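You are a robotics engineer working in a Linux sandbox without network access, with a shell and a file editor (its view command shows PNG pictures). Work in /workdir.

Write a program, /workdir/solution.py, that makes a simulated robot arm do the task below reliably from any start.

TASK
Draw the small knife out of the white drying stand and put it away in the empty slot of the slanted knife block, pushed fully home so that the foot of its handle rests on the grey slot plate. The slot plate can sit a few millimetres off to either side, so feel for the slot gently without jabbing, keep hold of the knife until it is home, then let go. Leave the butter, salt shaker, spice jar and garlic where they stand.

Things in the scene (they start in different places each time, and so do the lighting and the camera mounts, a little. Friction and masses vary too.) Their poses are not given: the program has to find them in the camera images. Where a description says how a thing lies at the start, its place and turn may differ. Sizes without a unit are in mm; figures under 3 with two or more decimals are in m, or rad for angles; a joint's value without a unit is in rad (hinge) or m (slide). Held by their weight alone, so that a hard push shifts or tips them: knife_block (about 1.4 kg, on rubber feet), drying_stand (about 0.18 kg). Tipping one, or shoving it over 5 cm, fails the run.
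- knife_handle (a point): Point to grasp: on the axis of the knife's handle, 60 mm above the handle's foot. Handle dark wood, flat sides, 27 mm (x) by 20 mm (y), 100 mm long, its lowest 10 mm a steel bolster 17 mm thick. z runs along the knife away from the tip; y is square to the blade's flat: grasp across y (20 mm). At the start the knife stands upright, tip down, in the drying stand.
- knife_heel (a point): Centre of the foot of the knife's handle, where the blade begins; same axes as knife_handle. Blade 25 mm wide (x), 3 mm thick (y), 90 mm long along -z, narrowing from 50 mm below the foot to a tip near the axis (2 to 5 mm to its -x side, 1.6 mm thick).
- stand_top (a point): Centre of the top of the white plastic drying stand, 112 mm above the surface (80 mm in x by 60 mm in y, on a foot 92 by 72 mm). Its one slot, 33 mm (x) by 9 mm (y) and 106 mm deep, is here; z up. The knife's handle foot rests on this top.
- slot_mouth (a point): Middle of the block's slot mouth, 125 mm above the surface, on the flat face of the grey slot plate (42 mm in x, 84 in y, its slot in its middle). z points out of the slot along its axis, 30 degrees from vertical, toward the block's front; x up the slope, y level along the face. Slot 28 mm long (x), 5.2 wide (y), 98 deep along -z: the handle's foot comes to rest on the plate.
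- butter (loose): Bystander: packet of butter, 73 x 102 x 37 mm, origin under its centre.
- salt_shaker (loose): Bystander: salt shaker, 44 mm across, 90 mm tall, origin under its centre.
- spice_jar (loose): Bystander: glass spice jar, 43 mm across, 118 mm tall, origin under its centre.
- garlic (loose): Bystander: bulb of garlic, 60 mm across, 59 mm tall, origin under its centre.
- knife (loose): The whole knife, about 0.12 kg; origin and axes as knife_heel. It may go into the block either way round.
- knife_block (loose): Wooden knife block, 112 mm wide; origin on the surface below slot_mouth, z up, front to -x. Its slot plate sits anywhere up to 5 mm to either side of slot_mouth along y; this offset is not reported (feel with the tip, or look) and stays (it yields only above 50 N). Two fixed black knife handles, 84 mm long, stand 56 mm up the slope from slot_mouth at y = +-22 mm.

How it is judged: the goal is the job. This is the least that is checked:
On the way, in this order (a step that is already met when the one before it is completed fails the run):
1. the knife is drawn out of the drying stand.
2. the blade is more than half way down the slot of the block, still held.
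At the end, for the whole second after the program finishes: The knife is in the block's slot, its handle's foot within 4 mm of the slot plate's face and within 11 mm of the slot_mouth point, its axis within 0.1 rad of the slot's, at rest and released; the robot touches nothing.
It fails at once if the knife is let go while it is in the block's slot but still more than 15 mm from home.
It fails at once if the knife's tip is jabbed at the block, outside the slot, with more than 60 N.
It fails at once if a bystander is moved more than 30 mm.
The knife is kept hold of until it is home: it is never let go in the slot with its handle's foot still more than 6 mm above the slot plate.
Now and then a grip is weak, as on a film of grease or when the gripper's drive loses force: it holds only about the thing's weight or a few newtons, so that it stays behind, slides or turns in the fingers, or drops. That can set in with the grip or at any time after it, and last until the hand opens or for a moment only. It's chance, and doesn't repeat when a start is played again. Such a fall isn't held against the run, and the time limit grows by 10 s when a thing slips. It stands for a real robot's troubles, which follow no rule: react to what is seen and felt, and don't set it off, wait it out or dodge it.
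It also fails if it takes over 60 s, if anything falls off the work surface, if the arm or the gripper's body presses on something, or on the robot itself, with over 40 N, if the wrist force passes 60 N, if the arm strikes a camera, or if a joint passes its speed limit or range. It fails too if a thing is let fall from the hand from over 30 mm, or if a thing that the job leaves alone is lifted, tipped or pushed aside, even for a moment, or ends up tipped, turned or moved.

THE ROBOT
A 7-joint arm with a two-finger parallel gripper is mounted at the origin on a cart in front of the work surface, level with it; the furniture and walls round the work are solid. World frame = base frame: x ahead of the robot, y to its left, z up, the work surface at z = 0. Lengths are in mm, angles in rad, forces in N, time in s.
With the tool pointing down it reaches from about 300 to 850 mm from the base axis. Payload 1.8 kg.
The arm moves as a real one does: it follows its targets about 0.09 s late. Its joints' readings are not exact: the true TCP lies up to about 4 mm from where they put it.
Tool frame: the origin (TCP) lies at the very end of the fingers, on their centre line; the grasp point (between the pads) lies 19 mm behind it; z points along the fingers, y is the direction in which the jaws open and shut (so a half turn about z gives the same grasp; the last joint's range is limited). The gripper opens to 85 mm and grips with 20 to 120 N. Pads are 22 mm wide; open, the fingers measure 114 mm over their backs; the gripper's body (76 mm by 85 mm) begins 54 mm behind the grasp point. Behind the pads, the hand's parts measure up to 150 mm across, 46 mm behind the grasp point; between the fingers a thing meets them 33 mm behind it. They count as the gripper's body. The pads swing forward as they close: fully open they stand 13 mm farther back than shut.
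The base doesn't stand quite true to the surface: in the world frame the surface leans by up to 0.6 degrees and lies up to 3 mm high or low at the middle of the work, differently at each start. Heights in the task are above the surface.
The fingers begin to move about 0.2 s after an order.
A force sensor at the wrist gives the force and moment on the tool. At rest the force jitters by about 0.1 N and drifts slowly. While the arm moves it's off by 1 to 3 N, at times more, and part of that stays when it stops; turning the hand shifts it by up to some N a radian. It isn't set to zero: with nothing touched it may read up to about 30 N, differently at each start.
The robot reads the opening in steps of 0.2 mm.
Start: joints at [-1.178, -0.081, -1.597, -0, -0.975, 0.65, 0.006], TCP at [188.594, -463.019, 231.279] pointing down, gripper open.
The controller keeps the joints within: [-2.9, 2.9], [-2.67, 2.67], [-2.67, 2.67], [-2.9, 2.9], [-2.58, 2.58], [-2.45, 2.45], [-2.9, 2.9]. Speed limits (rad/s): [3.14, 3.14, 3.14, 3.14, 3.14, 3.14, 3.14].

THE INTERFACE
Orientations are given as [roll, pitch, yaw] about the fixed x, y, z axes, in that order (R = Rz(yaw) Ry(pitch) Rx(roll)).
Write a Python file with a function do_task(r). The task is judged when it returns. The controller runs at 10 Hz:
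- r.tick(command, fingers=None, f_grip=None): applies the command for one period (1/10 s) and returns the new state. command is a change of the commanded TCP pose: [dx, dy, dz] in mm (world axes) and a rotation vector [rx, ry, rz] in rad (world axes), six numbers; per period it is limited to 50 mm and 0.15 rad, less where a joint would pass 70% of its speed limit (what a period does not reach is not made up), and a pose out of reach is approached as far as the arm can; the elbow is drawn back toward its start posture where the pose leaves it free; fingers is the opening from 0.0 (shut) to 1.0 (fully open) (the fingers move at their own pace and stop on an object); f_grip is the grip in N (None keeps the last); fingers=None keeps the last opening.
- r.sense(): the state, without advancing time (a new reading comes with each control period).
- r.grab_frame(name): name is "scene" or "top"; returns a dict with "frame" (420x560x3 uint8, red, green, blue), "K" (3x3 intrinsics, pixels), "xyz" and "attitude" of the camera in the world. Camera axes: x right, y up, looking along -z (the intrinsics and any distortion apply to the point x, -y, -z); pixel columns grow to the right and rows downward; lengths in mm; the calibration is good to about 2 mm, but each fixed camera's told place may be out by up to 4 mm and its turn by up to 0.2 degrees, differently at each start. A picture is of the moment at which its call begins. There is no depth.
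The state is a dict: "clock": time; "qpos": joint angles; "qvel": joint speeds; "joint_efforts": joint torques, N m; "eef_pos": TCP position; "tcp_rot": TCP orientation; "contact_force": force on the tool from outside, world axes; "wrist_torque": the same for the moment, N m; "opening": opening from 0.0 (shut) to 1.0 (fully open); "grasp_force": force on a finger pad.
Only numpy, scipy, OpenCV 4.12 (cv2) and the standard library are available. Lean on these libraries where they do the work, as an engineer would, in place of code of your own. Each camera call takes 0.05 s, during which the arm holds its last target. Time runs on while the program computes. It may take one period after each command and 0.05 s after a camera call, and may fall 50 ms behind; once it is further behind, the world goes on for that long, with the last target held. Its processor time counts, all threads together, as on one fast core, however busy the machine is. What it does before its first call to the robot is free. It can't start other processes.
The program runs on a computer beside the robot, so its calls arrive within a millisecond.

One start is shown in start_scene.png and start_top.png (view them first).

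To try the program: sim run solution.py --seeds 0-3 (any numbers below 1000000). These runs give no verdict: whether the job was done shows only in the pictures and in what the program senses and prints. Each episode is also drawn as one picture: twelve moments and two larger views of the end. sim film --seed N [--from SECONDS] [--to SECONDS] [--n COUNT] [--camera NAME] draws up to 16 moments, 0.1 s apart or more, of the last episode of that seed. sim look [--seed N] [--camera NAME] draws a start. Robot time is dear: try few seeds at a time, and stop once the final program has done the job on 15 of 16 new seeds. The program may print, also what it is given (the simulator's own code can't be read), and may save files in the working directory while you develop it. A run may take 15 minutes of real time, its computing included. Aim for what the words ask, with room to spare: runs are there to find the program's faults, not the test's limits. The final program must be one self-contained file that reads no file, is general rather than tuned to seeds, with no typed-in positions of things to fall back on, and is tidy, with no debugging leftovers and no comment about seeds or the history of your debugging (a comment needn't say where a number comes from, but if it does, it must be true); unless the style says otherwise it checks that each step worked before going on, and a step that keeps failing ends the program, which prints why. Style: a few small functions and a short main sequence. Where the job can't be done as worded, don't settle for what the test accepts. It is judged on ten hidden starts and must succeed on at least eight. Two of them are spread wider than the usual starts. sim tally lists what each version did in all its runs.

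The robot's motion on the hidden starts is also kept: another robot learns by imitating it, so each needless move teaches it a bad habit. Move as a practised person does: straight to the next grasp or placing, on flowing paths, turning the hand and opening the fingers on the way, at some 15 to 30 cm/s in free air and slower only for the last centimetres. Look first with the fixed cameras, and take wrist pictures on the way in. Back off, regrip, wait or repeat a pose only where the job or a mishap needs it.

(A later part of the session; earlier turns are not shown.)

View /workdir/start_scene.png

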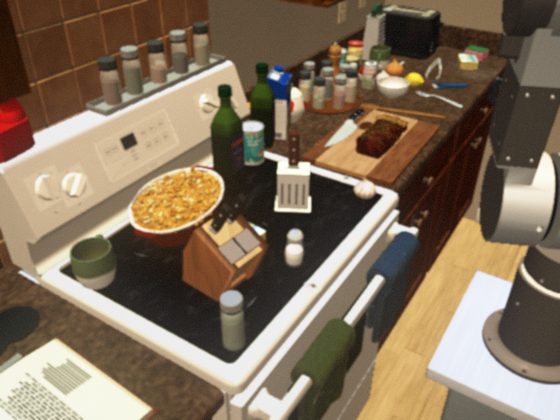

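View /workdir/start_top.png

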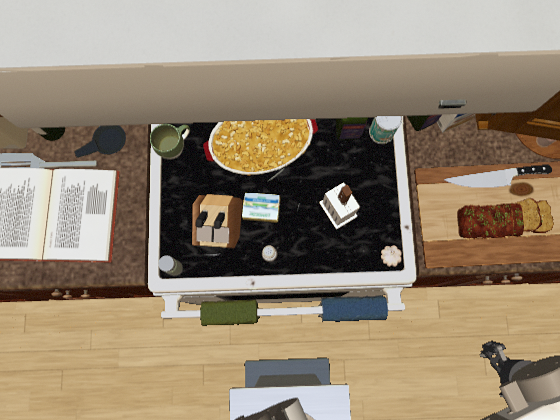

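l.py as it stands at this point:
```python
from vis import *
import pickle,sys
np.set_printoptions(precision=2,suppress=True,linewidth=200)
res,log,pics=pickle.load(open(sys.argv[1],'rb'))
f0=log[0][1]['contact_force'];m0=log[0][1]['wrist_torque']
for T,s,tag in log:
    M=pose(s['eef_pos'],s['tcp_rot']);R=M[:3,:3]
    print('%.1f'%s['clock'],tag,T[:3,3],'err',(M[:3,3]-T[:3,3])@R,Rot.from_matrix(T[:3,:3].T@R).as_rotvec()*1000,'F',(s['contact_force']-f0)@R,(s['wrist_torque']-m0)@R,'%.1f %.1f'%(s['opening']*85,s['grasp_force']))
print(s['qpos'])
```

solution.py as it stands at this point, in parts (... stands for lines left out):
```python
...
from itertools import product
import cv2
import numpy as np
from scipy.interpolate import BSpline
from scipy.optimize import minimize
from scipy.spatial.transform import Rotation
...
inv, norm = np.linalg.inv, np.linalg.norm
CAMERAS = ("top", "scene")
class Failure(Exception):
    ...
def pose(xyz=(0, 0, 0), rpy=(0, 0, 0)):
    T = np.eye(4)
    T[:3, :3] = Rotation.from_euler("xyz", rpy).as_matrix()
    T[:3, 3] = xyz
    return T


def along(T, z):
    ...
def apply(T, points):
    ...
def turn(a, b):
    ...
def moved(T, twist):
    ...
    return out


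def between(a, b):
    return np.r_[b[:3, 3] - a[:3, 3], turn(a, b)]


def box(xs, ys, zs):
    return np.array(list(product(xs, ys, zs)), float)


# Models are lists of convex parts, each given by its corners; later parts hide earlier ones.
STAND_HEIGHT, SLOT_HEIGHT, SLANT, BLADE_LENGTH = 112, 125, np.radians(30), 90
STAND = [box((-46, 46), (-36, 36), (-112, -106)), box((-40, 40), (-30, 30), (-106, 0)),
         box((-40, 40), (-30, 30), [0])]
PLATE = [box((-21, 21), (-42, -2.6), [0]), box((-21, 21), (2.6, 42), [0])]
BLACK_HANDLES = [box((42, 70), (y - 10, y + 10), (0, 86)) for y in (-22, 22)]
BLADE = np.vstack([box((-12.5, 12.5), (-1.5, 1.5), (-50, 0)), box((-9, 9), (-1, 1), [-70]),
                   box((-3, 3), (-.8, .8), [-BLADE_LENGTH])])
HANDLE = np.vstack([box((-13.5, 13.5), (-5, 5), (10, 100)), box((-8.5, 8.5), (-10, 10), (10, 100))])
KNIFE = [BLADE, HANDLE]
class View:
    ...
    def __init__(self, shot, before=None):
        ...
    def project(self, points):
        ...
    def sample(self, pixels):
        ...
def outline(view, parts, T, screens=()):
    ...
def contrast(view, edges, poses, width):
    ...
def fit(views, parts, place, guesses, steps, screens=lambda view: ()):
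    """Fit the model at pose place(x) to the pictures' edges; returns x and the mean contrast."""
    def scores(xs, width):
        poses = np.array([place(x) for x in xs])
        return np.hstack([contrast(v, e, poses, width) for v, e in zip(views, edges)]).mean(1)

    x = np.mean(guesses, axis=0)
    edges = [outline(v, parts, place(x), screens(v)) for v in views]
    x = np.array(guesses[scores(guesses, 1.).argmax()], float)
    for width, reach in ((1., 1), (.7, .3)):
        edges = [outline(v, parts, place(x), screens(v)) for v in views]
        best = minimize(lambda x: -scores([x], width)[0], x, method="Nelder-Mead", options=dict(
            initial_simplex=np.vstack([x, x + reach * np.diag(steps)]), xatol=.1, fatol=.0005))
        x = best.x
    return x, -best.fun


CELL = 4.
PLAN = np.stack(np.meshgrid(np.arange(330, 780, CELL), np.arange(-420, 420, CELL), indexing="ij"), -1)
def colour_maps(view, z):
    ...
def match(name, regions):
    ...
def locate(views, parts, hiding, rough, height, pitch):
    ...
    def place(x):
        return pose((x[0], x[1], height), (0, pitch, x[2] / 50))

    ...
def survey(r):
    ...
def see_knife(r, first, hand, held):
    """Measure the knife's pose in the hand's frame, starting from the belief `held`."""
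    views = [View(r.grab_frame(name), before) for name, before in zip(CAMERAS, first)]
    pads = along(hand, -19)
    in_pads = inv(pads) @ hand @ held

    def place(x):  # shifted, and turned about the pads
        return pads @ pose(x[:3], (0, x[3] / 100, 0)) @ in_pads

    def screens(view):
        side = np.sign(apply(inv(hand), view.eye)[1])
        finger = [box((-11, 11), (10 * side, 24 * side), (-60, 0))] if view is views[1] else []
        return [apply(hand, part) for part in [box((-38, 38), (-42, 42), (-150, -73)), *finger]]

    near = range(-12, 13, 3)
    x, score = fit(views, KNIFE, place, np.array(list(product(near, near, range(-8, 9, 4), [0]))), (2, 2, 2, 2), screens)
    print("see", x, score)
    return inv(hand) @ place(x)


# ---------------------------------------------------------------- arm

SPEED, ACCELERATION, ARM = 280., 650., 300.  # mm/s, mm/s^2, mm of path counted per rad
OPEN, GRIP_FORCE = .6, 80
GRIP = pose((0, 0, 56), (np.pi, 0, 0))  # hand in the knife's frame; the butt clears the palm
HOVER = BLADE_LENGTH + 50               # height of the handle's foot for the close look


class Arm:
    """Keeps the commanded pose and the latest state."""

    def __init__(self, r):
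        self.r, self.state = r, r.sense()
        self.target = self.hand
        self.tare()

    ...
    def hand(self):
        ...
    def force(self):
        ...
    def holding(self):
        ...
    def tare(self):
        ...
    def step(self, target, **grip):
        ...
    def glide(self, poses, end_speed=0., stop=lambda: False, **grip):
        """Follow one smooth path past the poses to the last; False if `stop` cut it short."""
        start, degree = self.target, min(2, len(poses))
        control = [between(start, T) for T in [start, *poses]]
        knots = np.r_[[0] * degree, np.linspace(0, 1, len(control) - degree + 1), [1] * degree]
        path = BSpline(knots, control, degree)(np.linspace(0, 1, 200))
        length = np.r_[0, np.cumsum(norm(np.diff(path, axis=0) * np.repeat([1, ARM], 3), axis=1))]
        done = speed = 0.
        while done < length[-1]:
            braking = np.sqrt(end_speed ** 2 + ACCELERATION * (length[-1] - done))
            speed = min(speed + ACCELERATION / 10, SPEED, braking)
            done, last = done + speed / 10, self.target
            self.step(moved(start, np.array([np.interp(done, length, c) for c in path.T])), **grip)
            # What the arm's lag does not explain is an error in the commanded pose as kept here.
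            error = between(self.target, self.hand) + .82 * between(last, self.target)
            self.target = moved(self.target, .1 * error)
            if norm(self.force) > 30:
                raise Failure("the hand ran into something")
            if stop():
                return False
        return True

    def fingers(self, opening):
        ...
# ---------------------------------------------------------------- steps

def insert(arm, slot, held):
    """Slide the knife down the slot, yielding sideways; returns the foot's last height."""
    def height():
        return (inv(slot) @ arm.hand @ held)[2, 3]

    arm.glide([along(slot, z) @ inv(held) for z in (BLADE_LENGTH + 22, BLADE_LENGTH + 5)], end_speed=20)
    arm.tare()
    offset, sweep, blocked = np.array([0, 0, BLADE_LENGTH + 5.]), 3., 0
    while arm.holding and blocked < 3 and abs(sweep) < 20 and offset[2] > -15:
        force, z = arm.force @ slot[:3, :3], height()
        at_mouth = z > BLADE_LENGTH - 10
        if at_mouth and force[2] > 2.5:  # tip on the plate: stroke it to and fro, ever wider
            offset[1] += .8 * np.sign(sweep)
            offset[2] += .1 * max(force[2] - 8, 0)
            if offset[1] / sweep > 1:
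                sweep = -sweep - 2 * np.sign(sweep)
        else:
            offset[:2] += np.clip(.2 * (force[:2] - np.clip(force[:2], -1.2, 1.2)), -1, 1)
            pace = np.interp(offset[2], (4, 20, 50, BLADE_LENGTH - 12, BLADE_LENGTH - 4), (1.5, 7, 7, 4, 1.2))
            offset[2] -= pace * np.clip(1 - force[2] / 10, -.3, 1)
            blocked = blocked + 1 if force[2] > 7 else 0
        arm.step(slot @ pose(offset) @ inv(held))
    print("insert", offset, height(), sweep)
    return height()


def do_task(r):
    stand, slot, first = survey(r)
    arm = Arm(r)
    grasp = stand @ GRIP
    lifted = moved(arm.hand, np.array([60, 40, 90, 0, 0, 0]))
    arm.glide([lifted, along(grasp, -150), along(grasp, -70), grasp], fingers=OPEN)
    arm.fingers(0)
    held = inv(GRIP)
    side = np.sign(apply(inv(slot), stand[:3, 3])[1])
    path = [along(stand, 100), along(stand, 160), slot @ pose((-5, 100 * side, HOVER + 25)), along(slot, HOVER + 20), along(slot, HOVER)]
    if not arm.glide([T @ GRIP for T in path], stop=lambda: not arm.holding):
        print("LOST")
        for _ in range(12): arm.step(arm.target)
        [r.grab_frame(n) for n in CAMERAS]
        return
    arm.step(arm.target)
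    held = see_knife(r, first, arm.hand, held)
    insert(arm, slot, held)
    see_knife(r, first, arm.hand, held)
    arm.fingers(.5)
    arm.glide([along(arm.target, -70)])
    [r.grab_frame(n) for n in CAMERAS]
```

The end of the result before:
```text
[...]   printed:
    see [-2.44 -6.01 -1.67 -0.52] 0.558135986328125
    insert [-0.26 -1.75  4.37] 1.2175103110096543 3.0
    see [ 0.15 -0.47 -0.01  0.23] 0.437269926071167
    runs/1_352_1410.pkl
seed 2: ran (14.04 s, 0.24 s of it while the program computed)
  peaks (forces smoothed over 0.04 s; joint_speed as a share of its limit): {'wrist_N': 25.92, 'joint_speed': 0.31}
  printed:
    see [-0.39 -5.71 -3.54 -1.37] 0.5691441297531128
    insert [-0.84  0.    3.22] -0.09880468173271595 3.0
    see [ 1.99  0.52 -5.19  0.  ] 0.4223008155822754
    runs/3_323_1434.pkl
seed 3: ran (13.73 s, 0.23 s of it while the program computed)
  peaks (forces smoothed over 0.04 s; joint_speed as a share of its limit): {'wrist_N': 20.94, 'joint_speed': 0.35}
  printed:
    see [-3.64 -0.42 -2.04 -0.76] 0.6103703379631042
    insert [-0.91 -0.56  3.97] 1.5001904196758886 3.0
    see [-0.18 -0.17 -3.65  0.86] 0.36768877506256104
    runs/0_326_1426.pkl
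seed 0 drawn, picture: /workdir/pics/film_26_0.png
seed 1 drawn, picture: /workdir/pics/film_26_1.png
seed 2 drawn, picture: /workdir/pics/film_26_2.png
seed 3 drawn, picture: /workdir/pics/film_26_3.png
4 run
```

```bash
cd /workdir; python3 l.py runs/2_*; python3 l.py runs/1_* | grep insert
```

View /workdir/pics/film_26_0.png

```text
0.4 glide [ 192.04 -458.98  233.23] err [1.18 4.05 4.6 ] [-0.23  0.21  1.8 ] F [0. 0. 0.] [0. 0. 0.] 84.9 0.0
0.5 glide [ 199.16 -453.13  242.29] err [3.48 8.48 8.62] [-0.25  1.47  6.34] F [0.25 0.44 1.26] [-0.01  0.04  0.01] 84.9 0.0
0.6 glide [ 210.08 -442.6   253.9 ] err [ 6.25 12.46  8.27] [-0.42  5.04 12.18] F [-0.33 -0.01 -0.5 ] [-0.01  0.05  0.  ] 72.8 0.0
0.7 glide [ 224.58 -426.58  266.27] err [ 9.37 16.24  6.92] [-0.37  8.32 20.23] F [ 0.35  1.44 -0.38] [-0.02  0.03 -0.  ] 58.8 0.0
0.8 glide [ 239.81 -407.95  276.65] err [10.73 17.51  4.62] [-0.15  9.54 25.76] F [ 0.74 -0.2  -0.49] [0.03 0.04 0.  ] 51.1 0.0
0.9 glide [ 254.61 -388.58  284.87] err [10.94 17.56  2.09] [-0.   10.22 28.6 ] F [ 0.43 -0.09  0.28] [0.06 0.01 0.01] 50.9 0.0
1.0 glide [ 269.02 -368.78  291.5 ] err [12.25 17.65 -1.67] [ 0.21 15.02 30.8 ] F [-0.54 -0.95 -1.05] [ 0.03  0.   -0.  ] 50.9 0.0
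1.1 glide [ 283.11 -348.72  296.93] err [12.35 17.85 -3.58] [ 0.34 16.92 32.47] F [-0.29 -0.99 -0.76] [0.03 0.02 0.01] 50.9 0.0
1.2 glide [ 296.91 -328.49  301.39] err [11.04 18.2  -3.44] [ 0.19 14.53 33.83] F [-1.12 -0.32 -0.41] [0.02 0.01 0.  ] 50.9 0.0
1.3 glide [ 310.48 -308.14  305.1 ] err [ 9.97 18.52 -3.36] [ 0.06 13.14 34.89] F [-0.63 -0.3   0.53] [0.02 0.04 0.02] 50.9 0.0
1.4 glide [ 323.83 -287.71  308.17] err [ 8.91 18.81 -3.29] [-0.05 11.92 35.78] F [ 0.65 -0.22 -0.37] [0.03 0.04 0.02] 50.9 0.0
1.5 glide [ 336.99 -267.23  310.7 ] err [ 7.87 19.07 -3.2 ] [-0.15 10.86 36.5 ] F [-0.88 -0.6  -0.2 ] [0.01 0.04 0.02] 50.9 0.0
1.6 glide [ 350.   -246.71  312.77] err [ 6.82 19.29 -3.08] [-0.25  9.85 37.1 ] F [ 0.11 -0.96 -1.61] [0.01 0.06 0.02] 50.9 0.0
1.7 glide [ 362.86 -226.15  314.43] err [ 5.8  19.47 -2.92] [-0.34  8.93 37.61] F [-0.06 -1.01 -0.57] [0.01 0.07 0.03] 50.9 0.0
1.8 glide [ 375.59 -205.58  315.74] err [ 4.26 19.68 -1.88] [-0.65  6.48 38.03] F [-0.23 -0.32 -0.17] [-0.    0.05  0.03] 50.9 0.0
1.9 glide [ 388.21 -184.99  316.74] err [ 1.87 20.02 -0.72] [-1.01  3.83 38.42] F [ 0.57 -0.93 -0.07] [-0.01  0.08  0.03] 50.9 0.0
2.0 glide [ 400.72 -164.39  317.46] err [-0.66 20.34 -0.78] [-1.33  1.9  38.63] F [ 0.24 -0.95 -0.12] [-0.01  0.08  0.04] 50.9 0.0
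2.1 glide [ 413.13 -143.78  317.93] err [-3.11 20.66 -0.57] [-1.98 -2.04 38.9 ] F [-1.63 -0.42 -0.39] [-0.03  0.06  0.04] 50.9 0.0
2.2 glide [ 425.45 -123.17  318.17] err [-3.68 20.59 -0.55] [-1.96 -2.11 39.14] F [ 0.14  0.05 -0.63] [-0.02  0.1   0.05] 50.9 0.0
2.3 glide [ 437.7  -102.55  318.21] err [-4.19 20.45 -0.61] [-1.88 -2.06 39.32] F [-0.38 -0.86 -0.07] [-0.04  0.09  0.05] 50.9 0.0
2.4 glide [449.93 -81.93 318.13] err [-4.82 20.29 -0.58] [-1.81 -2.18 39.36] F [-0.72 -0.78  0.56] [-0.05  0.11  0.06] 50.9 0.0
2.5 glide [462.15 -61.32 317.95] err [-5.48 20.09 -0.55] [-1.7  -2.27 39.34] F [-1.58  0.47 -0.38] [-0.06  0.09  0.07] 50.9 0.0
2.6 glide [474.38 -40.7  317.66] err [-6.15 19.84 -0.52] [-1.59 -2.38 39.84] F [-0.43 -0.02 -0.27] [-0.06  0.11  0.07] 50.9 0.0
2.7 glide [486.6  -20.09 317.24] err [-6.81 19.56 -0.52] [-1.45 -2.51 41.43] F [-0.72 -1.02  0.62] [-0.07  0.1   0.07] 50.9 0.0
2.8 glide [498.83   0.53 316.68] err [-7.52 19.21 -0.52] [-1.3  -2.67 41.29] F [-0.8   0.39 -0.34] [-0.08  0.1   0.07] 50.9 0.0
2.9 glide [511.05  21.14 315.95] err [-8.24 18.81 -0.54] [-1.14 -2.86 41.06] F [-0.06 -0.52 -0.42] [-0.09  0.12  0.08] 50.9 0.0
3.0 glide [523.27  41.74 315.03] err [-8.97 18.37 -0.57] [-0.95 -3.06 40.83] F [-0.89 -0.1  -1.35] [-0.08  0.11  0.08] 50.9 0.0
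3.1 glide [535.48  62.34 313.87] err [-9.69 17.88 -0.65] [-0.75 -3.26 40.62] F [-0.98  0.4  -0.48] [-0.13  0.1   0.09] 50.9 0.0
3.2 glide [547.69  82.93 312.41] err [-10.41  17.34  -0.76] [-0.53 -3.46 40.41] F [-0.48  0.57 -0.71] [-0.12  0.12  0.09] 50.9 0.0
3.3 glide [559.89 103.5  310.6 ] err [-11.11  16.75  -0.92] [-0.29 -3.65 40.22] F [-0.87  1.04 -0.02] [-0.14  0.1   0.09] 50.9 0.0
3.4 glide [572.08 124.05 308.3 ] err [-11.79  16.11  -1.2 ] [-0.03 -3.81 40.01] F [-1.2   0.27 -1.29] [-0.13  0.11  0.1 ] 50.9 0.0
3.5 glide [584.24 144.55 305.32] err [-12.43  15.43  -1.64] [ 0.25 -3.92 39.79] F [-0.57  0.61  0.75] [-0.15  0.1   0.1 ] 50.9 0.0
3.6 glide [596.33 164.95 301.25] err [-12.99  14.66  -2.42] [ 0.55 -3.93 39.48] F [-1.73  0.19  0.83] [-0.14  0.12  0.11] 50.9 0.0
3.7 glide [608.25 185.05 295.1 ] err [-13.3   13.73  -4.09] [ 0.87 -3.62 38.82] F [-1.54  0.47 -0.53] [-0.16  0.09  0.11] 50.9 0.0
3.8 glide [618.64 202.56 281.56] err [-11.41  11.12 -10.42] [ 1.28 -1.18 34.02] F [-0.23 -0.12 -1.56] [-0.16  0.13  0.11] 50.9 0.0
3.9 glide [619.   203.17 254.52] err [  0.62  -1.47 -21.52] [2.08 0.59 2.59] F [ 0.3  -2.3  -0.42] [-0.02  0.22  0.12] 50.9 0.0
4.0 glide [619.   203.17 230.83] err [  1.54  -1.1  -20.88] [ 1.05 -1.24 -0.09] F [-1.27  0.97 -0.8 ] [-0.23  0.1   0.11] 50.9 0.0
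4.1 glide [619.   203.17 210.65] err [  0.37  -2.23 -17.77] [ 1.54 -3.35 -2.06] F [-1.52  0.18  0.31] [-0.11  0.1   0.12] 50.9 0.0
4.2 glide [619.   203.17 194.03] err [  0.54  -1.02 -14.8 ] [ 1.   -2.52 -0.89] F [-1.22  1.54 -0.73] [-0.25  0.09  0.12] 50.9 0.0
4.3 glide [619.   203.17 181.06] err [  1.27  -2.17 -10.54] [ 1.61 -0.53 -2.73] F [-1.56 -0.15  0.53] [-0.13  0.1   0.11] 50.9 0.0
4.4 glide [619.   203.17 171.9 ] err [ 0.66 -1.16 -5.43] [ 1.13 -2.24 -1.78] F [-1.04  1.24  0.21] [-0.23  0.11  0.11] 50.9 0.0
4.5 glide [619.   203.17 168.15] err [ 0.28 -1.93 -0.06] [ 1.47 -2.99 -2.86] F [-0.7  -0.6   0.49] [-0.15  0.11  0.12] 50.9 0.0
4.6 fingers [618.97 203.35 167.87] err [ 0.48 -0.8   2.56] [ 1.13 -1.79 -1.37] F [-1.25  0.42  0.14] [-0.19  0.09  0.1 ] 50.9 0.0
4.7 fingers [618.97 203.35 167.87] err [ 1.43 -0.29  1.81] [ 0.92  0.93 -0.85] F [-1.03  0.36 -0.7 ] [-0.18  0.11  0.11] 50.9 0.0
4.8 fingers [618.97 203.35 167.87] err [1.17 0.46 2.34] [ 0.39  0.07 -0.11] F [-1.22  0.28 -0.06] [-0.19  0.09  0.11] 37.8 0.0
4.9 fingers [618.97 203.35 167.87] err [1.45 0.77 1.95] [0.23 0.86 0.18] F [-1.07  0.31 -0.63] [-0.22  0.08  0.11] 22.9 0.1
5.0 fingers [618.97 203.35 167.87] err [1.76 0.99 1.74] [0.15 1.7  0.48] F [-1.41  0.35 -1.01] [-0.21  0.06  0.12] 19.0 78.2
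5.1 fingers [618.97 203.35 167.87] err [1.75 1.   1.76] [0.15 1.73 0.48] F [-1.42  0.47 -2.4 ] [-0.21  0.08  0.11] 19.0 78.3
5.2 glide [618.97 203.34 174.37] err [1.74 0.99 8.26] [0.19 1.71 0.48] F [-1.45  0.43 -2.35] [-0.19  0.08  0.12] 19.0 78.3
5.3 glide [618.98 203.32 187.37] err [-0.49  0.98 20.71] [ 0.1  -6.43  0.48] F [-0.72 -0.02  2.26] [-0.16  0.15  0.11] 19.0 78.0
5.4 glide [618.98 203.29 206.87] err [-3.29  1.12 27.84] [ -0.26 -16.05   0.51] F [-1.74  0.41  2.92] [-0.2   0.07  0.12] 19.0 77.9
5.5 glide [618.99 203.24 232.87] err [ 0.35  0.88 25.92] [ 0.12 -3.97  0.25] F [-0.82 -0.06  0.5 ] [-0.18  0.13  0.11] 19.0 77.9
5.6 glide [618.99 203.2  260.87] err [ 2.02  0.93 23.83] [0.08 2.7  0.24] F [-1.81  0.26  0.83] [-0.2   0.1   0.11] 19.0 77.9
5.7 glide [619.   203.17 288.87] err [ 1.82  0.99 23.29] [-0.05  2.84  0.24] F [-1.    0.68  0.31] [-0.18  0.08  0.12] 19.0 77.9
5.8 glide [614.46 195.02 310.96] err [ 8.63 -4.8  18.99] [  4.45  -4.91 -15.79] F [1.83 0.12 0.53] [-0.09  0.33  0.11] 19.0 77.9
5.9 glide [604.35 176.87 317.71] err [ 14.92 -12.25   5.56] [  9.95 -22.49 -34.95] F [ 1.78 -0.68 -0.36] [-0.07  0.22  0.1 ] 19.0 77.9
6.0 glide [593.96 158.22 320.59] err [ 15.62 -12.78  -3.58] [ 10.2  -19.74 -37.08] F [-0.12  0.83 -0.88] [-0.16  0.03  0.08] 19.0 77.9
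6.1 glide [583.52 139.48 321.85] err [ 13.29 -13.35  -4.85] [ 10.66 -23.25 -37.38] F [-1.37 -0.32  0.21] [-0.11 -0.06  0.07] 19.0 77.9
6.2 glide [573.07 120.73 322.15] err [ 11.92 -13.73  -4.61] [ 10.78 -25.22 -37.12] F [-1.85  0.18  0.74] [-0.11 -0.13  0.04] 19.0 77.9
6.3 glide [562.63 101.97 321.81] err [ 11.15 -14.2   -4.53] [ 11.01 -25.76 -36.87] F [-1.37  0.34  0.6 ] [-0.1  -0.18  0.02] 19.0 77.9
6.4 glide [552.18  83.23 321.01] err [ 10.43 -14.64  -4.42] [ 11.21 -26.15 -36.61] F [-1.54 -0.05  1.56] [-0.09 -0.25 -0.01] 19.0 77.9
6.5 glide [541.74  64.43 319.92] err [  9.68 -15.11  -4.21] [ 11.39 -26.41 -36.28] F [-1.73  0.7   0.76] [-0.06 -0.31 -0.03] 19.0 77.9
6.6 glide [531.31  45.36 318.82] err [  8.83 -15.76  -3.83] [ 11.48 -26.37 -35.68] F [-0.75  0.09  1.05] [-0.05 -0.38 -0.04] 19.0 77.9
6.7 glide [520.88  25.94 317.73] err [  7.95 -16.42  -3.49] [ 11.46 -26.05 -34.84] F [-1.26  0.04  0.51] [-0.03 -0.46 -0.07] 19.0 77.9
6.8 glide [510.47   6.1  316.64] err [  7.07 -17.1   -3.22] [ 11.38 -25.44 -33.81] F [-0.49  0.11  0.86] [-0.04 -0.51 -0.09] 19.0 77.9
6.9 glide [500.1  -14.31 315.58] err [  6.14 -17.84  -3.02] [ 11.19 -24.53 -32.55] F [-1.04 -0.23  0.62] [-0.04 -0.55 -0.1 ] 19.0 77.9
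7.0 glide [489.78 -35.47 314.54] err [  5.12 -18.71  -2.89] [ 10.83 -23.11 -30.86] F [-0.89  0.09  0.41] [-0.02 -0.61 -0.11] 19.0 77.9
7.1 glide [479.6  -57.73 313.55] err [  3.92 -19.83  -2.88] [ 10.16 -20.71 -26.95] F [-1.22 -0.97 -0.04] [-0.01 -0.68 -0.13] 19.0 77.9
7.2 glide [470.46 -80.05 312.71] err [  2.74 -18.25  -3.19] [  4.34 -13.92 -21.11] F [-1.87 -0.7   2.09] [-0.05 -0.74 -0.15] 19.0 77.9
7.3 glide [ 463.54 -101.23  312.15] err [  0.92 -16.19  -3.95] [-1.2  -2.74 -9.67] F [-1.14 -0.37  1.16] [-0.02 -0.82 -0.15] 19.0 77.9
7.4 glide [ 458.97 -119.71  310.68] err [  0.16 -13.34  -4.93] [-4.36  3.46 -1.42] F [-2.48 -0.27  0.91] [-0.11 -0.79 -0.15] 19.0 77.9
7.5 glide [ 456.6  -134.63  307.3 ] err [ 0.49 -9.58 -6.31] [-5.98  4.07  0.97] F [-1.26  0.23  1.25] [-0.13 -0.72 -0.16] 19.0 77.9
7.6 glide [ 456.94 -144.91  301.68] err [-0.96 -4.69 -9.05] [-7.18  1.47  2.21] F [-1.44  1.36  1.07] [-0.17 -0.75 -0.15] 19.0 77.9
7.7 glide [ 459.42 -149.07  295.52] err [-0.3   0.64 -9.76] [-7.27  2.52  2.85] F [-1.35  1.37  0.51] [-0.22 -0.74 -0.16] 19.0 77.9
7.8 glide [ 460.22 -149.46  294.  ] err [-0.55  1.14 -1.81] [-3.37  0.92  1.6 ] F [0.13 0.22 1.84] [-0.11 -0.63 -0.15] 19.0 77.9
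7.9  [ 460.14 -149.54  293.98] err [-3.61 -0.28  3.74] [-0.53 -7.59 -0.35] F [-1.47 -0.31  1.77] [-0.04 -0.75 -0.15] 19.0 77.9
8.1 insert/glide [ 463.13 -150.87  288.36] err [-1.65 -1.13 -0.71] [ 0.56 -3.9  -1.11] F [-1.44  0.11 -0.19] [-0.06 -0.73 -0.15] 19.0 77.9
8.2 insert/glide [ 469.12 -153.47  277.13] err [-1.11 -1.99 -5.72] [ 1.57 -2.71 -1.75] F [-0.93 -0.12 -0.04] [-0.05 -0.71 -0.16] 19.0 77.9
8.3 insert/glide [ 475.6  -156.18  265.03] err [-2.94 -1.78 -5.27] [ 1.35 -6.83 -1.34] F [-0.9   0.5   0.51] [-0.06 -0.73 -0.15] 19.0 77.9
8.4 insert/glide [ 480.37 -158.06  256.17] err [-4.68 -1.2  -1.19] [  0.91 -10.67  -0.65] F [-1.31  0.4   1.81] [-0.06 -0.7  -0.14] 19.0 77.9
8.5 insert/glide [ 482.85 -158.98  251.61] err [-4.59 -0.77  2.47] [  0.63 -10.55  -0.21] F [-1.   -0.36  2.11] [-0.05 -0.69 -0.15] 19.0 77.9
8.6 insert [ 483.41 -159.18  250.57] err [-3.08 -0.6   4.29] [ 0.57 -7.31 -0.05] F [-0.82  0.36  1.73] [-0.05 -0.68 -0.15] 19.0 77.9
8.7 insert [ 483.95 -159.37  249.57] err [-1.41 -0.6   2.77] [ 0.68 -3.54 -0.06] F [-0.63 -0.27  1.06] [-0.05 -0.69 -0.17] 19.0 77.9
8.8 insert [ 484.46 -159.56  248.64] err [-0.81 -0.63  2.21] [ 0.76 -2.14 -0.04] F [-1.12 -0.24  1.13] [-0.05 -0.72 -0.15] 19.0 77.9
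8.9 insert [ 484.97 -159.74  247.7 ] err [-1.14 -0.6   2.43] [ 0.7  -2.74 -0.04] F [-1.26  0.26  1.08] [-0.06 -0.7  -0.15] 19.0 77.9
9.0 insert [ 485.48 -159.92  246.77] err [-1.54 -0.56  2.73] [ 0.62 -3.6  -0.04] F [-1.18  0.37  1.06] [-0.07 -0.72 -0.16] 19.0 77.9
9.1 insert [ 485.98 -160.1   245.84] err [-1.54 -0.54  2.81] [ 0.59 -3.59 -0.05] F [-0.91 -0.03  1.1 ] [-0.06 -0.7  -0.15] 19.0 77.9
9.2 insert [ 486.49 -160.29  244.9 ] err [-1.59 -0.53  2.86] [ 0.56 -3.73 -0.05] F [-1.03 -0.01  0.92] [-0.06 -0.7  -0.16] 19.0 77.9
9.3 insert [ 486.99 -160.46  243.99] err [-1.62 -0.52  2.91] [ 0.53 -3.81 -0.05] F [-0.63 -0.37  1.21] [-0.05 -0.7  -0.15] 19.0 77.9
9.4 insert [ 487.5  -160.65  243.04] err [-1.63 -0.58  2.89] [ 0.72 -3.83  0.08] F [-1.19 -0.08  0.83] [-0.06 -0.72 -0.15] 19.0 77.9
9.5 insert [ 488.13 -160.87  241.89] err [-1.63 -0.7   2.7 ] [ 0.94 -3.81  0.14] F [-0.97  0.08  1.6 ] [-0.06 -0.71 -0.16] 19.0 77.9
9.6 insert [ 489.01 -161.19  240.27] err [-1.55 -0.69  2.22] [ 0.93 -3.65  0.12] F [-0.51  0.36  1.19] [-0.07 -0.71 -0.15] 19.0 77.9
9.7 insert [ 490.14 -161.59  238.2 ] err [-1.54 -0.68  1.82] [ 0.9  -3.62  0.11] F [-0.97  0.07  1.06] [-0.06 -0.71 -0.16] 19.0 77.9
9.8 insert [ 491.6  -162.12  235.5 ] err [-1.61 -0.66  1.29] [ 0.86 -3.77  0.09] F [-0.66 -0.2   0.73] [-0.05 -0.7  -0.15] 19.0 77.9
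9.9 insert [ 493.3  -162.73  232.38] err [-1.41 -0.65  0.92] [ 0.84 -3.24  0.08] F [-0.89 -0.12  1.03] [-0.06 -0.63 -0.15] 19.0 77.9
10.0 insert [ 495.21 -163.41  228.86] err [-0.98 -0.65  0.48] [ 0.84 -2.26  0.06] F [-0.85 -0.5   0.81] [-0.05 -0.54 -0.16] 19.0 77.9
10.1 insert [ 497.26 -164.15  225.09] err [-0.51 -0.65  0.17] [ 0.85 -1.16  0.04] F [ 0.02 -0.56  1.03] [-0.06 -0.39 -0.15] 19.0 77.9
10.2 insert [ 499.55 -164.97  220.86] err [-0.   -0.64 -0.38] [ 0.85 -0.03  0.  ] F [ 0.31 -0.4   0.17] [-0.06 -0.26 -0.16] 19.0 77.9
10.3 insert [ 501.85 -165.8   216.7 ] err [ 0.04 -0.63 -0.28] [ 0.83  0.2  -0.  ] F [0.84 0.18 0.85] [-0.06 -0.08 -0.15] 19.0 77.9
10.4 insert [ 504.63 -166.8   211.84] err [-0.07 -0.61 -1.01] [ 0.77  0.01 -0.06] F [ 0.92 -0.63  0.29] [-0.04 -0.02 -0.16] 19.0 78.0
10.5 insert [ 507.45 -167.81  206.95] err [-0.25 -0.58 -0.98] [ 0.71 -0.3  -0.07] F [2.2  0.05 0.59] [-0.05  0.1  -0.16] 19.0 78.0
10.6 insert [ 510.58 -168.93  202.  ] err [-0.63 -0.56 -1.07] [ 0.66 -0.77 -0.11] F [2.58 0.67 0.77] [-0.06  0.18 -0.15] 19.0 78.0
10.7 insert [ 513.83 -170.1   196.98] err [-1.04 -0.52 -1.11] [ 0.57 -1.61 -0.14] F [2.3  0.   0.45] [-0.04  0.17 -0.16] 19.0 78.0
10.8 insert [ 516.93 -171.21  192.13] err [-1.38 -0.57 -0.82] [ 0.69 -2.49  0.03] F [2.   0.09 0.59] [-0.05  0.2  -0.15] 19.0 78.0
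10.9 insert [ 520.02 -172.32  187.16] err [-1.66 -0.66 -0.83] [ 0.86 -3.28  0.11] F [2.   0.09 0.95] [-0.06  0.16 -0.15] 19.0 78.0
11.0 insert [ 523.15 -173.44  182.12] err [-1.96 -0.66 -0.87] [ 0.83 -3.97  0.11] F [2.24 0.19 0.43] [-0.06  0.14 -0.16] 19.0 78.0
11.1 insert [ 525.35 -174.23  178.9 ] err [-2.36 -0.62  1.02] [ 0.81 -4.52  0.16] F [1.71 0.19 0.36] [-0.06  0.22 -0.16] 19.0 78.0
11.2 insert [ 526.91 -174.79  176.64] err [-2.62 -0.61  2.13] [ 0.76 -5.04  0.13] F [1.7  0.02 0.71] [-0.06  0.2  -0.15] 19.0 78.0
11.3 insert [ 528.13 -175.23  174.99] err [-2.89 -0.61  2.73] [ 0.76 -5.31  0.1 ] F [ 1.43 -0.17  0.64] [-0.05  0.16 -0.16] 19.0 78.0
11.4 insert [ 529.02 -175.55  173.85] err [-2.9  -0.56  2.59] [ 0.63 -6.07  0.08] F [ 0.4  -0.02 -5.56] [ 0.07 -0.27 -0.15] 19.0 79.0
11.5 insert [ 529.23 -175.62  173.57] err [-2.83 -0.55  2.43] [ 0.53 -7.1   0.02] F [ -1.58  -0.08 -24.31] [ 0.04 -0.56 -0.16] 19.0 81.4
11.6 insert [ 529.01 -175.55  173.96] err [-2.82 -0.55  2.89] [ 0.51 -7.16  0.02] F [ -1.89  -0.   -26.24] [ 0.05 -0.6  -0.15] 19.0 81.6
11.7 insert [ 528.8  -175.47  174.35] err [-2.81 -0.55  3.34] [ 0.52 -7.17  0.01] F [ -1.85  -0.07 -26.  ] [ 0.03 -0.6  -0.16] 19.0 81.6
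11.9 fingers [ 528.8  -175.47  174.35] err [-2.82 -0.55  3.34] [ 0.52 -7.18  0.02] F [ -1.87  -0.25 -26.02] [ 0.05 -0.6  -0.15] 19.0 81.6
12.0 fingers [ 528.8  -175.47  174.35] err [-2.81 -0.55  3.34] [ 0.52 -7.17  0.02] F [ -1.8   -0.11 -26.04] [ 0.04 -0.61 -0.15] 19.0 81.6
12.1 fingers [ 528.8  -175.47  174.35] err [-8.67 -0.37  6.44] [  0.24 -17.53   0.28] F [-4.08  0.43  1.45] [-0.1  -0.84 -0.15] 32.3 0.0
12.2 fingers [ 528.8  -175.47  174.35] err [-2.37 -0.52  4.02] [ 0.52 -5.23 -0.01] F [ 1.36  0.13 -1.6 ] [-0.08 -0.42 -0.15] 42.5 0.0
12.3 fingers [ 528.8  -175.47  174.35] err [-6.81 -0.45  5.98] [  0.41 -13.74   0.24] F [-2.52 -0.18  0.54] [-0.06 -0.71 -0.15] 42.5 0.0
12.4 glide [ 525.74 -174.37  179.98] err [-2.97 -0.56 10.68] [ 0.68 -5.93  0.11] F [ 0.62 -0.45  0.13] [-0.05 -0.47 -0.15] 42.5 0.0
12.5 glide [ 519.62 -172.17  191.23] err [-5.56 -0.2  17.92] [  0.27 -11.06   0.51] F [-0.77 -0.57  1.05] [-0.05 -0.59 -0.15] 42.5 0.0
12.6 glide [ 511.08 -169.11  206.92] err [-3.45  0.29 20.26] [-0.11 -6.58  1.34] F [-0.34 -0.58  0.28] [-0.03 -0.53 -0.15] 42.5 0.0
12.7 glide [ 504.25 -166.66  219.48] err [-1.12  0.92 15.52] [-0.61 -1.73  2.37] F [-0.06 -0.15 -0.91] [-0.03 -0.55 -0.15] 42.5 0.0
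12.8 glide [ 499.17 -164.84  228.81] err [ 0.55  1.51 10.94] [-1.05  1.96  3.4 ] F [-0.69  0.07 -0.96] [-0.06 -0.56 -0.16] 42.5 0.0
12.9 glide [ 495.97 -163.69  234.69] err [-0.05  1.18  7.31] [-0.76  0.22  2.81] F [-0.41  0.2  -0.31] [-0.06 -0.58 -0.16] 42.5 0.0
13.0 glide [ 495.83 -163.64  234.96] err [0.28 0.35 1.67] [0.05 0.5  1.41] F [-0.08  0.02 -0.75] [-0.06 -0.57 -0.17] 42.5 0.0
[-0.29 -0.57 -2.08 -0.03 -0.91  0.2   0.06]
6.9 insert/glide [447.36 140.93 289.67] err [-1.44 -2.12 -0.6 ] [ 1.75 -4.39 -0.63] F [ 0.86 -1.2  -0.68] [-0.03 -0.58  0.13] 19.0 78.1
7.0 insert/glide [454.91 141.1  279.1 ] err [-1.23 -3.87 -5.5 ] [ 1.54 -3.94 -4.95] F [ 0.92 -1.89  0.07] [ 0.06 -0.56  0.15] 19.0 78.0
7.1 insert/glide [462.46 141.77 267.86] err [-2.69 -3.06 -4.95] [ 0.45 -7.32 -5.35] F [ 0.91 -1.5   0.53] [-0.02 -0.54  0.13] 19.0 78.1
7.2 insert/glide [467.56 142.73 259.57] err [-4.21 -2.29 -0.94] [  1.49 -10.67  -3.41] F [ 0.13 -0.43  1.7 ] [-0.05 -0.55  0.14] 19.0 78.1
7.3 insert/glide [469.68 143.35 255.84] err [-3.98 -1.44  3.05] [  1.7  -10.13  -1.99] F [ 0.87 -0.75  1.21] [-0.04 -0.53  0.14] 19.0 78.1
7.4 insert [470.24 143.54 254.8 ] err [-2.51 -1.11  4.08] [ 1.65 -6.8  -1.38] F [ 0.59 -1.24  0.81] [-0.03 -0.53  0.14] 19.0 78.1
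7.5 insert [470.79 143.72 253.8 ] err [-0.8  -0.94  2.58] [ 1.45 -2.72 -1.15] F [ 0.73 -1.11  0.15] [-0.03 -0.54  0.13] 19.0 78.1
7.6 insert [471.3  143.89 252.88] err [-0.34 -0.94  2.1 ] [ 1.55 -1.67 -0.94] F [ 1.01 -0.71  0.41] [-0.03 -0.54  0.13] 19.0 78.1
7.7 insert [471.82 144.07 251.92] err [-0.76 -0.95  2.37] [ 1.66 -2.49 -0.77] F [ 1.21 -0.57  0.04] [-0.03 -0.55  0.14] 19.0 78.1
7.8 insert [472.32 144.24 251.  ] err [-1.09 -0.95  2.67] [ 1.73 -3.18 -0.67] F [ 0.87 -1.23  0.45] [-0.03 -0.55  0.14] 19.0 78.1
7.9 insert [472.85 144.42 250.04] err [-1.07 -0.92  2.69] [ 1.72 -3.15 -0.6 ] F [ 1.12 -0.48  0.31] [-0.03 -0.54  0.14] 19.0 78.1
8.0 insert [473.36 144.59 249.1 ] err [-1.11 -0.89  2.74] [ 1.71 -3.25 -0.52] F [ 0.84 -0.66  0.34] [-0.04 -0.54  0.14] 19.0 78.1
8.1 insert [473.88 144.77 248.15] err [-1.16 -0.85  2.78] [ 1.67 -3.37 -0.46] F [ 1.3  -1.    0.29] [-0.04 -0.54  0.13] 19.0 78.1
8.2 insert [474.4  144.94 247.21] err [-1.16 -0.81  2.79] [ 1.63 -3.36 -0.4 ] F [ 0.75 -1.2   0.54] [-0.05 -0.55  0.14] 19.0 78.1
8.3 insert [475.08 145.17 245.96] err [-1.12 -0.76  2.49] [ 1.58 -3.28 -0.35] F [ 0.85 -0.37  0.46] [-0.07 -0.55  0.15] 19.0 78.1
8.4 insert [475.97 145.47 244.33] err [-1.05 -0.7   2.1 ] [ 1.51 -3.13 -0.27] F [ 0.53 -0.92  0.62] [-0.08 -0.56  0.14] 19.0 78.1
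8.5 insert [477.18 145.88 242.12] err [-1.07 -0.64  1.59] [ 1.46 -3.16 -0.16] F [ 0.61 -0.92  0.47] [-0.1  -0.54  0.13] 19.0 78.1
8.6 insert [478.76 146.41 239.24] err [-1.08 -0.59  0.99] [ 1.46 -3.19  0.01] F [ 0.5  -0.98  0.17] [-0.05 -0.55  0.14] 19.0 78.0
8.7 insert [480.55 147.02 235.96] err [-1.17 -0.48  0.7 ] [ 1.39 -3.38  0.22] F [ 0.87 -0.73  0.75] [-0.03 -0.55  0.14] 19.0 78.0
8.8 insert [482.65 147.73 232.13] err [-1.25 -0.36  0.26] [ 1.29 -3.56  0.45] F [ 0.94 -0.41  0.06] [-0.03 -0.55  0.14] 19.0 78.0
8.9 insert [484.79 148.45 228.21] err [-1.26 -0.21  0.22] [ 1.17 -3.58  0.72] F [ 0.31 -0.98  0.84] [-0.03 -0.56  0.13] 19.0 78.0
9.0 insert [487.34 149.31 223.54] err [-1.28 -0.06 -0.48] [ 1.04 -3.64  0.97] F [ 0.74 -0.68  0.83] [-0.03 -0.56  0.14] 19.0 78.0
9.1 insert [490.16 150.27 218.39] err [-1.1   0.06 -0.99] [ 0.9  -3.24  1.1 ] F [ 1.05 -0.83  0.03] [-0.05 -0.55  0.15] 19.0 78.0
9.2 insert [493.   151.23 213.19] err [-1.33 -0.3  -0.91] [ 1.32 -3.74  0.58] F [ 1.16 -0.99  0.68] [-0.02 -0.55  0.14] 19.0 78.0
9.3 insert [496.14 152.29 207.46] err [-1.3  -0.47 -1.4 ] [ 1.38 -3.73  0.06] F [ 0.57 -0.04  0.04] [-0.21 -0.56  0.14] 19.0 77.9
9.4 insert [499.07 153.27 202.11] err [-1.15 -0.51 -1.07] [ 1.31 -3.39 -0.26] F [ 1.1   0.52 -0.1 ] [-0.41 -0.53  0.15] 19.0 78.0
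9.5 insert [501.95 154.23 196.84] err [-1.35 -0.55 -0.93] [ 1.26 -3.85 -0.48] F [0.88 0.46 0.12] [-0.55 -0.56  0.13] 19.0 78.0
9.6 insert [504.91 155.23 191.44] err [-1.14 -0.55 -1.16] [ 1.18 -3.44 -0.63] F [0.59 1.52 0.12] [-0.64 -0.55  0.14] 19.0 78.0
9.7 insert [507.93 156.02 186.03] err [-1.07 -0.73 -1.21] [ 1.13 -3.28 -0.59] F [ 1.13  1.52 -0.28] [-0.64 -0.55  0.13] 19.0 78.0
9.8 insert [510.05 156.51 182.3 ] err [-1.45 -0.87  0.52] [ 1.17 -3.99 -0.2 ] F [1.09 0.95 0.37] [-0.47 -0.53  0.14] 19.0 78.0
9.9 insert [511.64 156.94 179.45] err [-1.77 -0.95  1.44] [ 1.34 -4.74 -0.66] F [0.43 1.18 0.46] [-0.54 -0.56  0.14] 19.0 78.1
10.0 insert [512.76 157.17 177.48] err [-1.3  -1.08  1.98] [ 1.46 -3.78 -1.01] F [1.29 1.82 0.15] [-0.64 -0.54  0.16] 19.0 78.2
10.1 insert [513.56 157.15 176.18] err [-0.73 -1.35  1.26] [ 1.54 -4.19 -1.67] F [ -1.32   2.08 -18.41] [-0.72 -0.99  0.16] 19.0 80.4
10.2 insert [513.29 156.7  176.47] err [ 0.23 -1.94  2.22] [ 2.12 -2.52 -1.93] F [ -0.16   1.18 -18.78] [-0.59 -0.82  0.2 ] 19.0 80.8
10.3 insert [513.13 156.48 176.86] err [ 0.35 -2.15  2.73] [ 2.31 -2.12 -2.71] F [ -0.62   1.86 -16.1 ] [-0.75 -0.9   0.2 ] 19.0 80.2
10.4 insert [512.95 156.12 177.22] err [ 0.41 -2.46  3.18] [ 2.39 -2.11 -3.38] F [ -0.48   2.23 -16.42] [-0.84 -0.9   0.2 ] 19.0 80.2
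```

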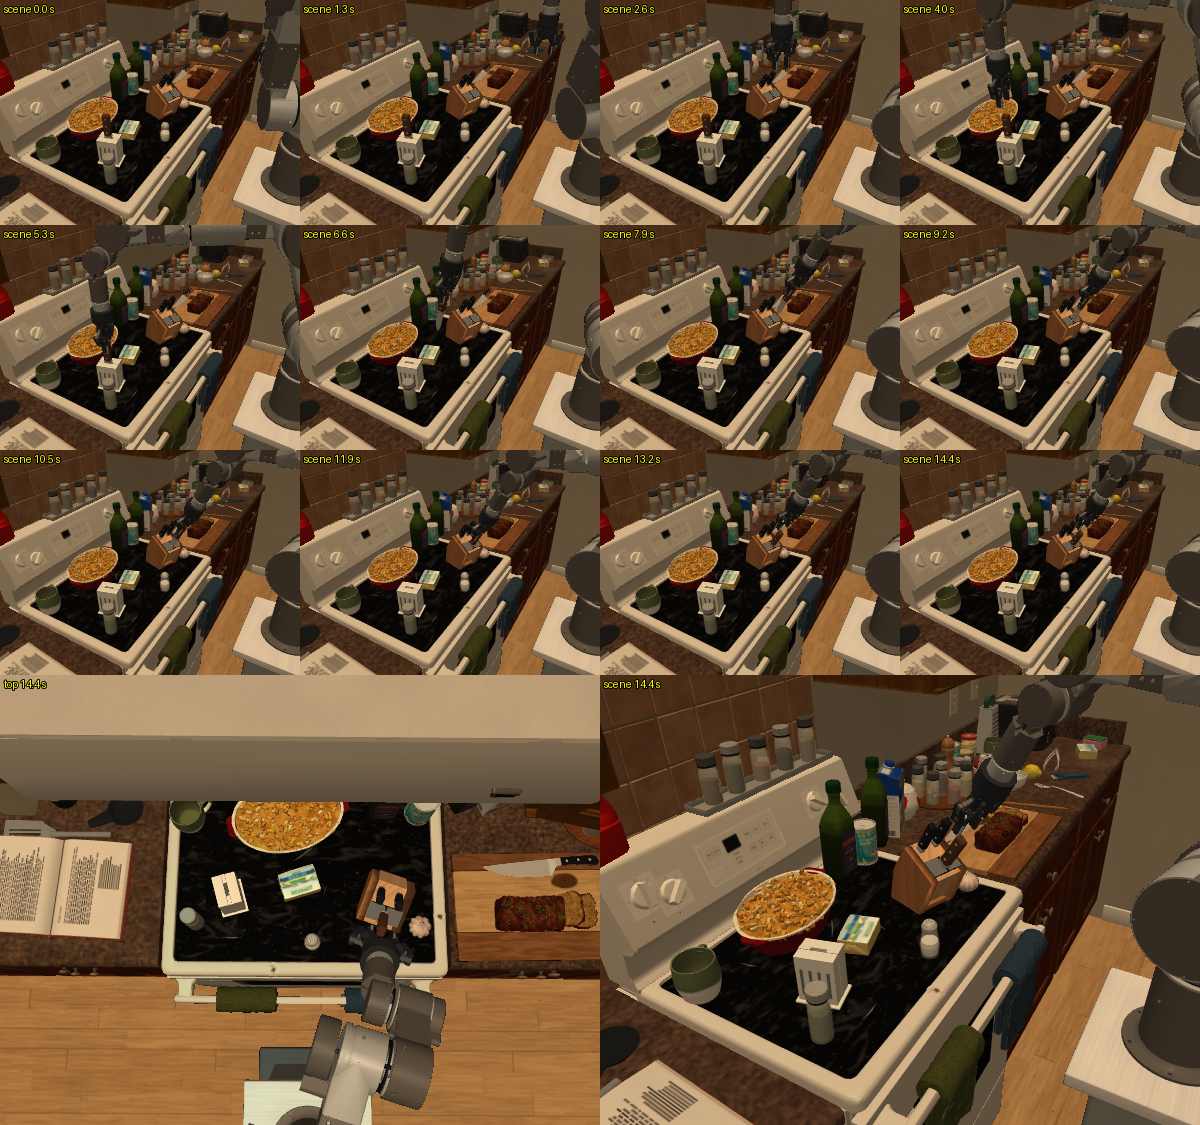

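```bash
cd /workdir; python3 - <<'E'
s=open('part_vis.py').read()
s=s.replace('''    T = np.eye(4)
    T[:3, :3] = Rotation.from_euler("xyz", rpy).as_matrix()
    T[:3, 3] = xyz
    return T
''','''    """One pose, or a stack of them if xyz and rpy are stacks."""
    T = np.tile(np.eye(4), np.shape(xyz)[:-1] + (1, 1))
    T[..., :3, :3] = Rotation.from_euler("xyz", rpy).as_matrix()
    T[..., :3, 3] = xyz
    return T
''')
s=s.replace('''def box(xs, ys, zs):
    return np.array(list(product(xs, ys, zs)), float)''','''def box(*sides):
    """All combinations of the values: a box's corners, or a grid."""
    return np.array(list(product(*sides)), float)''')
s=s.replace('''        poses = np.array([place(x) for x in xs])
        return np.hstack([contrast(v, e, poses, width) for v, e in zip(views, edges)]).mean(1)''','''        poses = place(xs)
        return np.hstack([contrast(v, e, poses, width) for v, e in zip(views, edges)]).mean(1)''').replace("scores([x], width)","scores(x[None], width)")
s=s.replace("    x = np.array(guesses[scores(guesses, 1.).argmax()], float)\n","    x = guesses[scores(guesses, 1.).argmax()]\n")
open('part_vis.py','w').write(s)
s=open('part_find.py').read()
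s=s.replace("return pose((x[0], x[1], height), (0, pitch, x[2] / 50))","return pose(x * (1, 1, 0) + (0, 0, height), x * (0, 0, .02) + (0, pitch, 0))")
open('part_find.py','w').write(s)
s=open('part_move.py').read()
s=s.replace("pose(x[:3], (0, x[3] / 100, 0))","pose(x[..., :3], x[..., 3:] * (0, .01, 0))")
a=s.index("    near = range(-12"); b=s.index("# ---------------------------------------------------------------- arm")
s=s[:a]+'''    slips = box(range(-8, 9, 4), [0], range(-12, 49, 4), range(-60, 61, 3))
    slipped, _ = fit(views[1:], KNIFE, place, slips, (2, .1, 2, 2), screens)
    near = box(range(-9, 10, 3), range(-12, 13, 3), range(-8, 9, 4), [0])
    fits = [fit(views, KNIFE, place, x + near, (2, 2, 2, 2), screens) for x in (0, slipped)]
    x, score = max(fits, key=lambda f: f[1])
    print("see", *fits)
    return inv(hand) @ place(x)


'''+s[b:]
s=s.replace("650., 300.","500., 300.")
s=s.replace("        self.target = self.hand\n","        self.target, self.samples = self.hand, 0\n")
a=s.index("    def glide"); b=s.index("            if norm(self.force) > 30")
s=s[:a]+'''    def glide(self, poses, stop=lambda: False, speed=SPEED, end_speed=0., **grip):
        """Follow one smooth path past the poses to the last; False if `stop` cut it short."""
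        for target in trajectory([self.target, *poses], speed, end_speed):
            last = self.target
            self.step(target, **grip)
            # The commanded pose is not reported: average out what the arm's lag does not explain.
            self.samples += 1
            error = between(target, self.hand) + .82 * between(last, target)
            self.target = moved(target, error / min(self.samples + 2, 60))
'''+s[b:]
s=s.replace('''class Arm:''','''def trajectory(poses, top_speed, end_speed):
    """One pose per period along a B-spline, slowing for its bends and ends."""
    degree = min(2, len(poses) - 1)
    knots = np.r_[[0] * degree, np.linspace(0, 1, len(poses) - degree + 1), [1] * degree]
    path = BSpline(knots, [between(poses[0], T) for T in poses], degree)(np.linspace(0, 1, 200))
    chords = np.diff(path, axis=0) * np.repeat([1, ARM], 3)
    ds = norm(chords, axis=1) + 1e-9
    s = np.r_[0, np.cumsum(ds)]
    bend = norm(np.diff(chords / ds[:, None], axis=0), axis=1) / ds[1:] + 1e-9
    limit = np.r_[0, np.minimum(top_speed ** 2, 2 * ACCELERATION / bend), end_speed ** 2]
    speed = np.sqrt((limit + 2 * ACCELERATION * abs(s - s[:, None])).min(1))
    t = np.r_[0, np.cumsum(2 * ds / (speed[1:] + speed[:-1]))]
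    times = np.linspace(0, t[-1], int(t[-1] * 10) + 2)[1:]
    return [moved(poses[0], twist) for twist in np.transpose([np.interp(times, t, c) for c in path.T])]


class Arm:''')
s=s.replace("for z in (BLADE_LENGTH + 22, BLADE_LENGTH + 5)], end_speed=20)","for z in (BLADE_LENGTH + 32, BLADE_LENGTH + 16)], speed=70, end_speed=50)")
s=s.replace("np.array([0, 0, BLADE_LENGTH + 5.])","np.array([0, 0, BLADE_LENGTH + 16.])")
s=s.replace("np.interp(offset[2], (4, 20, 50, BLADE_LENGTH - 12, BLADE_LENGTH - 4), (1.5, 7, 7, 4, 1.2))","np.interp(z, (4, 28, 50, 80, 88, 95, 110), (.9, 6.5, 6.5, 3.5, 1.3, 1.3, 5))")
s=s.replace("blocked < 3","blocked < 2").replace("force[2] > 7 else","force[2] > 6 else")
s=s.replace("    see_knife(r, first, arm.hand, held)\n","    [r.grab_frame(n) for n in CAMERAS]\n")
open('part_move.py','w').write(s)
E
cat > mk.sh <<'E'
cat part_vis.py part_find.py part_move.py > solution.py; cat solution.py wrap.txt > dev.py
E
sh mk.sh; sim run dev.py --seeds 4-15 | grep -v drawn
```

```text
seed 4: ran (14.52 s, 0.32 s of it while the program computed)
  peaks (forces smoothed over 0.04 s; joint_speed as a share of its limit): {'wrist_N': 14.88, 'joint_speed': 0.3}
  printed:
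    see (array([ 3.64, -3.27, -2.91, -3.14]), np.float64(0.6024214625358582)) (array([ 3.77, -3.38, -3.07, -3.31]), np.float64(0.6023282408714294))
    insert [0.08 0.   2.4 ] 1.5733323383901379 3.0
    runs/6_350_1410.pkl
seed 5: ran (14.33 s, 0.33 s of it while the program computed)
  peaks (forces smoothed over 0.04 s; joint_speed as a share of its limit): {'wrist_N': 12.36, 'joint_speed': 0.4}
  printed:
    see (array([ 3.74, -1.36,  2.06, -5.07]), np.float64(0.5094125270843506)) (array([ 3.74, -0.71,  2.72, -4.89]), np.float64(0.5030624866485596))
    insert [-0.89  0.42  3.5 ] 2.7963047384188044 3.0
    runs/4_315_1436.pkl
seed 6: ran (15.01 s, 0.31 s of it while the program computed)
  peaks (forces smoothed over 0.04 s; joint_speed as a share of its limit): {'wrist_N': 13.51, 'joint_speed': 0.36}
  printed:
    see (array([ 0.35, -3.4 , -2.51, -1.53]), np.float64(0.6140993237495422)) (array([ 0.53, -3.27, -2.55, -1.69]), np.float64(0.6133177280426025))
    insert [-0.17  0.15  4.99] 3.610005623661422 3.0
    runs/5_334_1437.pkl
seed 7: ran (37.22 s, 0.32 s of it while the program computed)
  peaks (forces smoothed over 0.04 s; joint_speed as a share of its limit): {'wrist_N': 16.15, 'joint_speed': 0.48}
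  printed:
    see (array([-7.29,  0.45,  0.52, -1.82]), np.float64(0.5044662952423096)) (array([-7.34,  0.18,  0.41, -1.68]), np.float64(0.5080763697624207))
    insert [ 0.76 19.59 92.73] 88.06707877385898 -21.0
    runs/10_335_1404.pkl
seed 8: ran (15.13 s, 0.33 s of it while the program computed)
  peaks (forces smoothed over 0.04 s; joint_speed as a share of its limit): {'wrist_N': 19.67, 'joint_speed': 0.45}
  printed:
    see (array([ 2.62, -0.92, -3.49, -0.28]), np.float64(0.5344710946083069)) (array([ 2.7 , -0.72, -3.5 , -0.28]), np.float64(0.5345458984375))
    insert [-0.5   0.1   5.59] 4.914729251385445 3.0
    runs/7_320_1427.pkl
seed 9: ran (15.15 s, 0.35 s of it while the program computed)
  peaks (forces smoothed over 0.04 s; joint_speed as a share of its limit): {'wrist_N': 14.2, 'joint_speed': 0.36}
  printed:
    see (array([-4.35, -4.38, -0.96, -2.09]), np.float64(0.6174514889717102)) (array([-4.33, -4.36, -1.15, -2.06]), np.float64(0.6180049180984497))
    insert [-0.03  0.    3.79] 2.7056041700627063 3.0
    runs/9_320_1435.pkl
seed 10: ran (15.92 s, 0.33 s of it while the program computed)
  peaks (forces smoothed over 0.04 s; joint_speed as a share of its limit): {'wrist_N': 14.65, 'joint_speed': 0.26}
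  printed:
    see (array([ 0.28, -3.33, -3.3 , -1.3 ]), np.float64(0.5403010249137878)) (array([-0.91, -4.28, -4.87, -0.57]), np.float64(0.5534239411354065))
    insert [0.   0.   4.45] 2.3672899362975954 3.0
    runs/8_338_1442.pkl
seed 11: ran (15.0 s, 0.3 s of it while the program computed)
  peaks (forces smoothed over 0.04 s; joint_speed as a share of its limit): {'wrist_N': 13.1, 'joint_speed': 0.31}
  printed:
    see (array([ 5.47, -2.44, -4.47, -2.77]), np.float64(0.6261370778083801)) (array([ 7.2 , -2.06, -1.16, -3.71]), np.float64(0.6191637516021729))
    insert [-0.06  0.12  5.07] 3.7145475392394616 3.0
    runs/13_313_1402.pkl
seed 12: ran (14.32 s, 0.33 s of it while the program computed)
  peaks (forces smoothed over 0.04 s; joint_speed as a share of its limit): {'wrist_N': 20.04, 'joint_speed': 0.4}
  printed:
    see (array([-4.03, -2.37, -2.42, -7.52]), np.float64(0.5307778716087341)) (array([-4.21, -2.47, -2.41, -7.38]), np.float64(0.5320680141448975))
    insert [-3.11  0.    3.78] 3.4885771300836055 3.0
    runs/11_313_1437.pkl
seed 13: ran (14.51 s, 0.31 s of it while the program computed)
  peaks (forces smoothed over 0.04 s; joint_speed as a share of its limit): {'wrist_N': 12.09, 'joint_speed': 0.37}
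  printed:
    see (array([-0.2 , -0.36,  1.28, -2.94]), np.float64(0.5726275444030762)) (array([ 0.11, -0.43,  2.12, -3.27]), np.float64(0.5726000666618347))
    insert [-0.2  -0.09  3.54] 2.6141426823719556 3.0
    runs/12_349_1415.pkl
seed 14: ran (15.05 s, 0.35 s of it while the program computed)
  peaks (forces smoothed over 0.04 s; joint_speed as a share of its limit): {'wrist_N': 15.24, 'joint_speed': 0.34}
  printed:
    see (array([-2.67, -5.74, -0.47, -2.61]), np.float64(0.5061342120170593)) (array([-3.29, -6.67, -1.21, -2.1 ]), np.float64(0.5066775679588318))
    insert [-0.6   0.    1.98] 1.153911630328075 3.0
    runs/14_310_1404.pkl
seed 15: ran (8.12 s, 0.23 s of it while the program computed)
  peaks (forces smoothed over 0.04 s; joint_speed as a share of its limit): {'wrist_N': 3.13, 'joint_speed': 0.17}
  printed:
    LOST
    runs/15_316_1401.pkl
12 run
```

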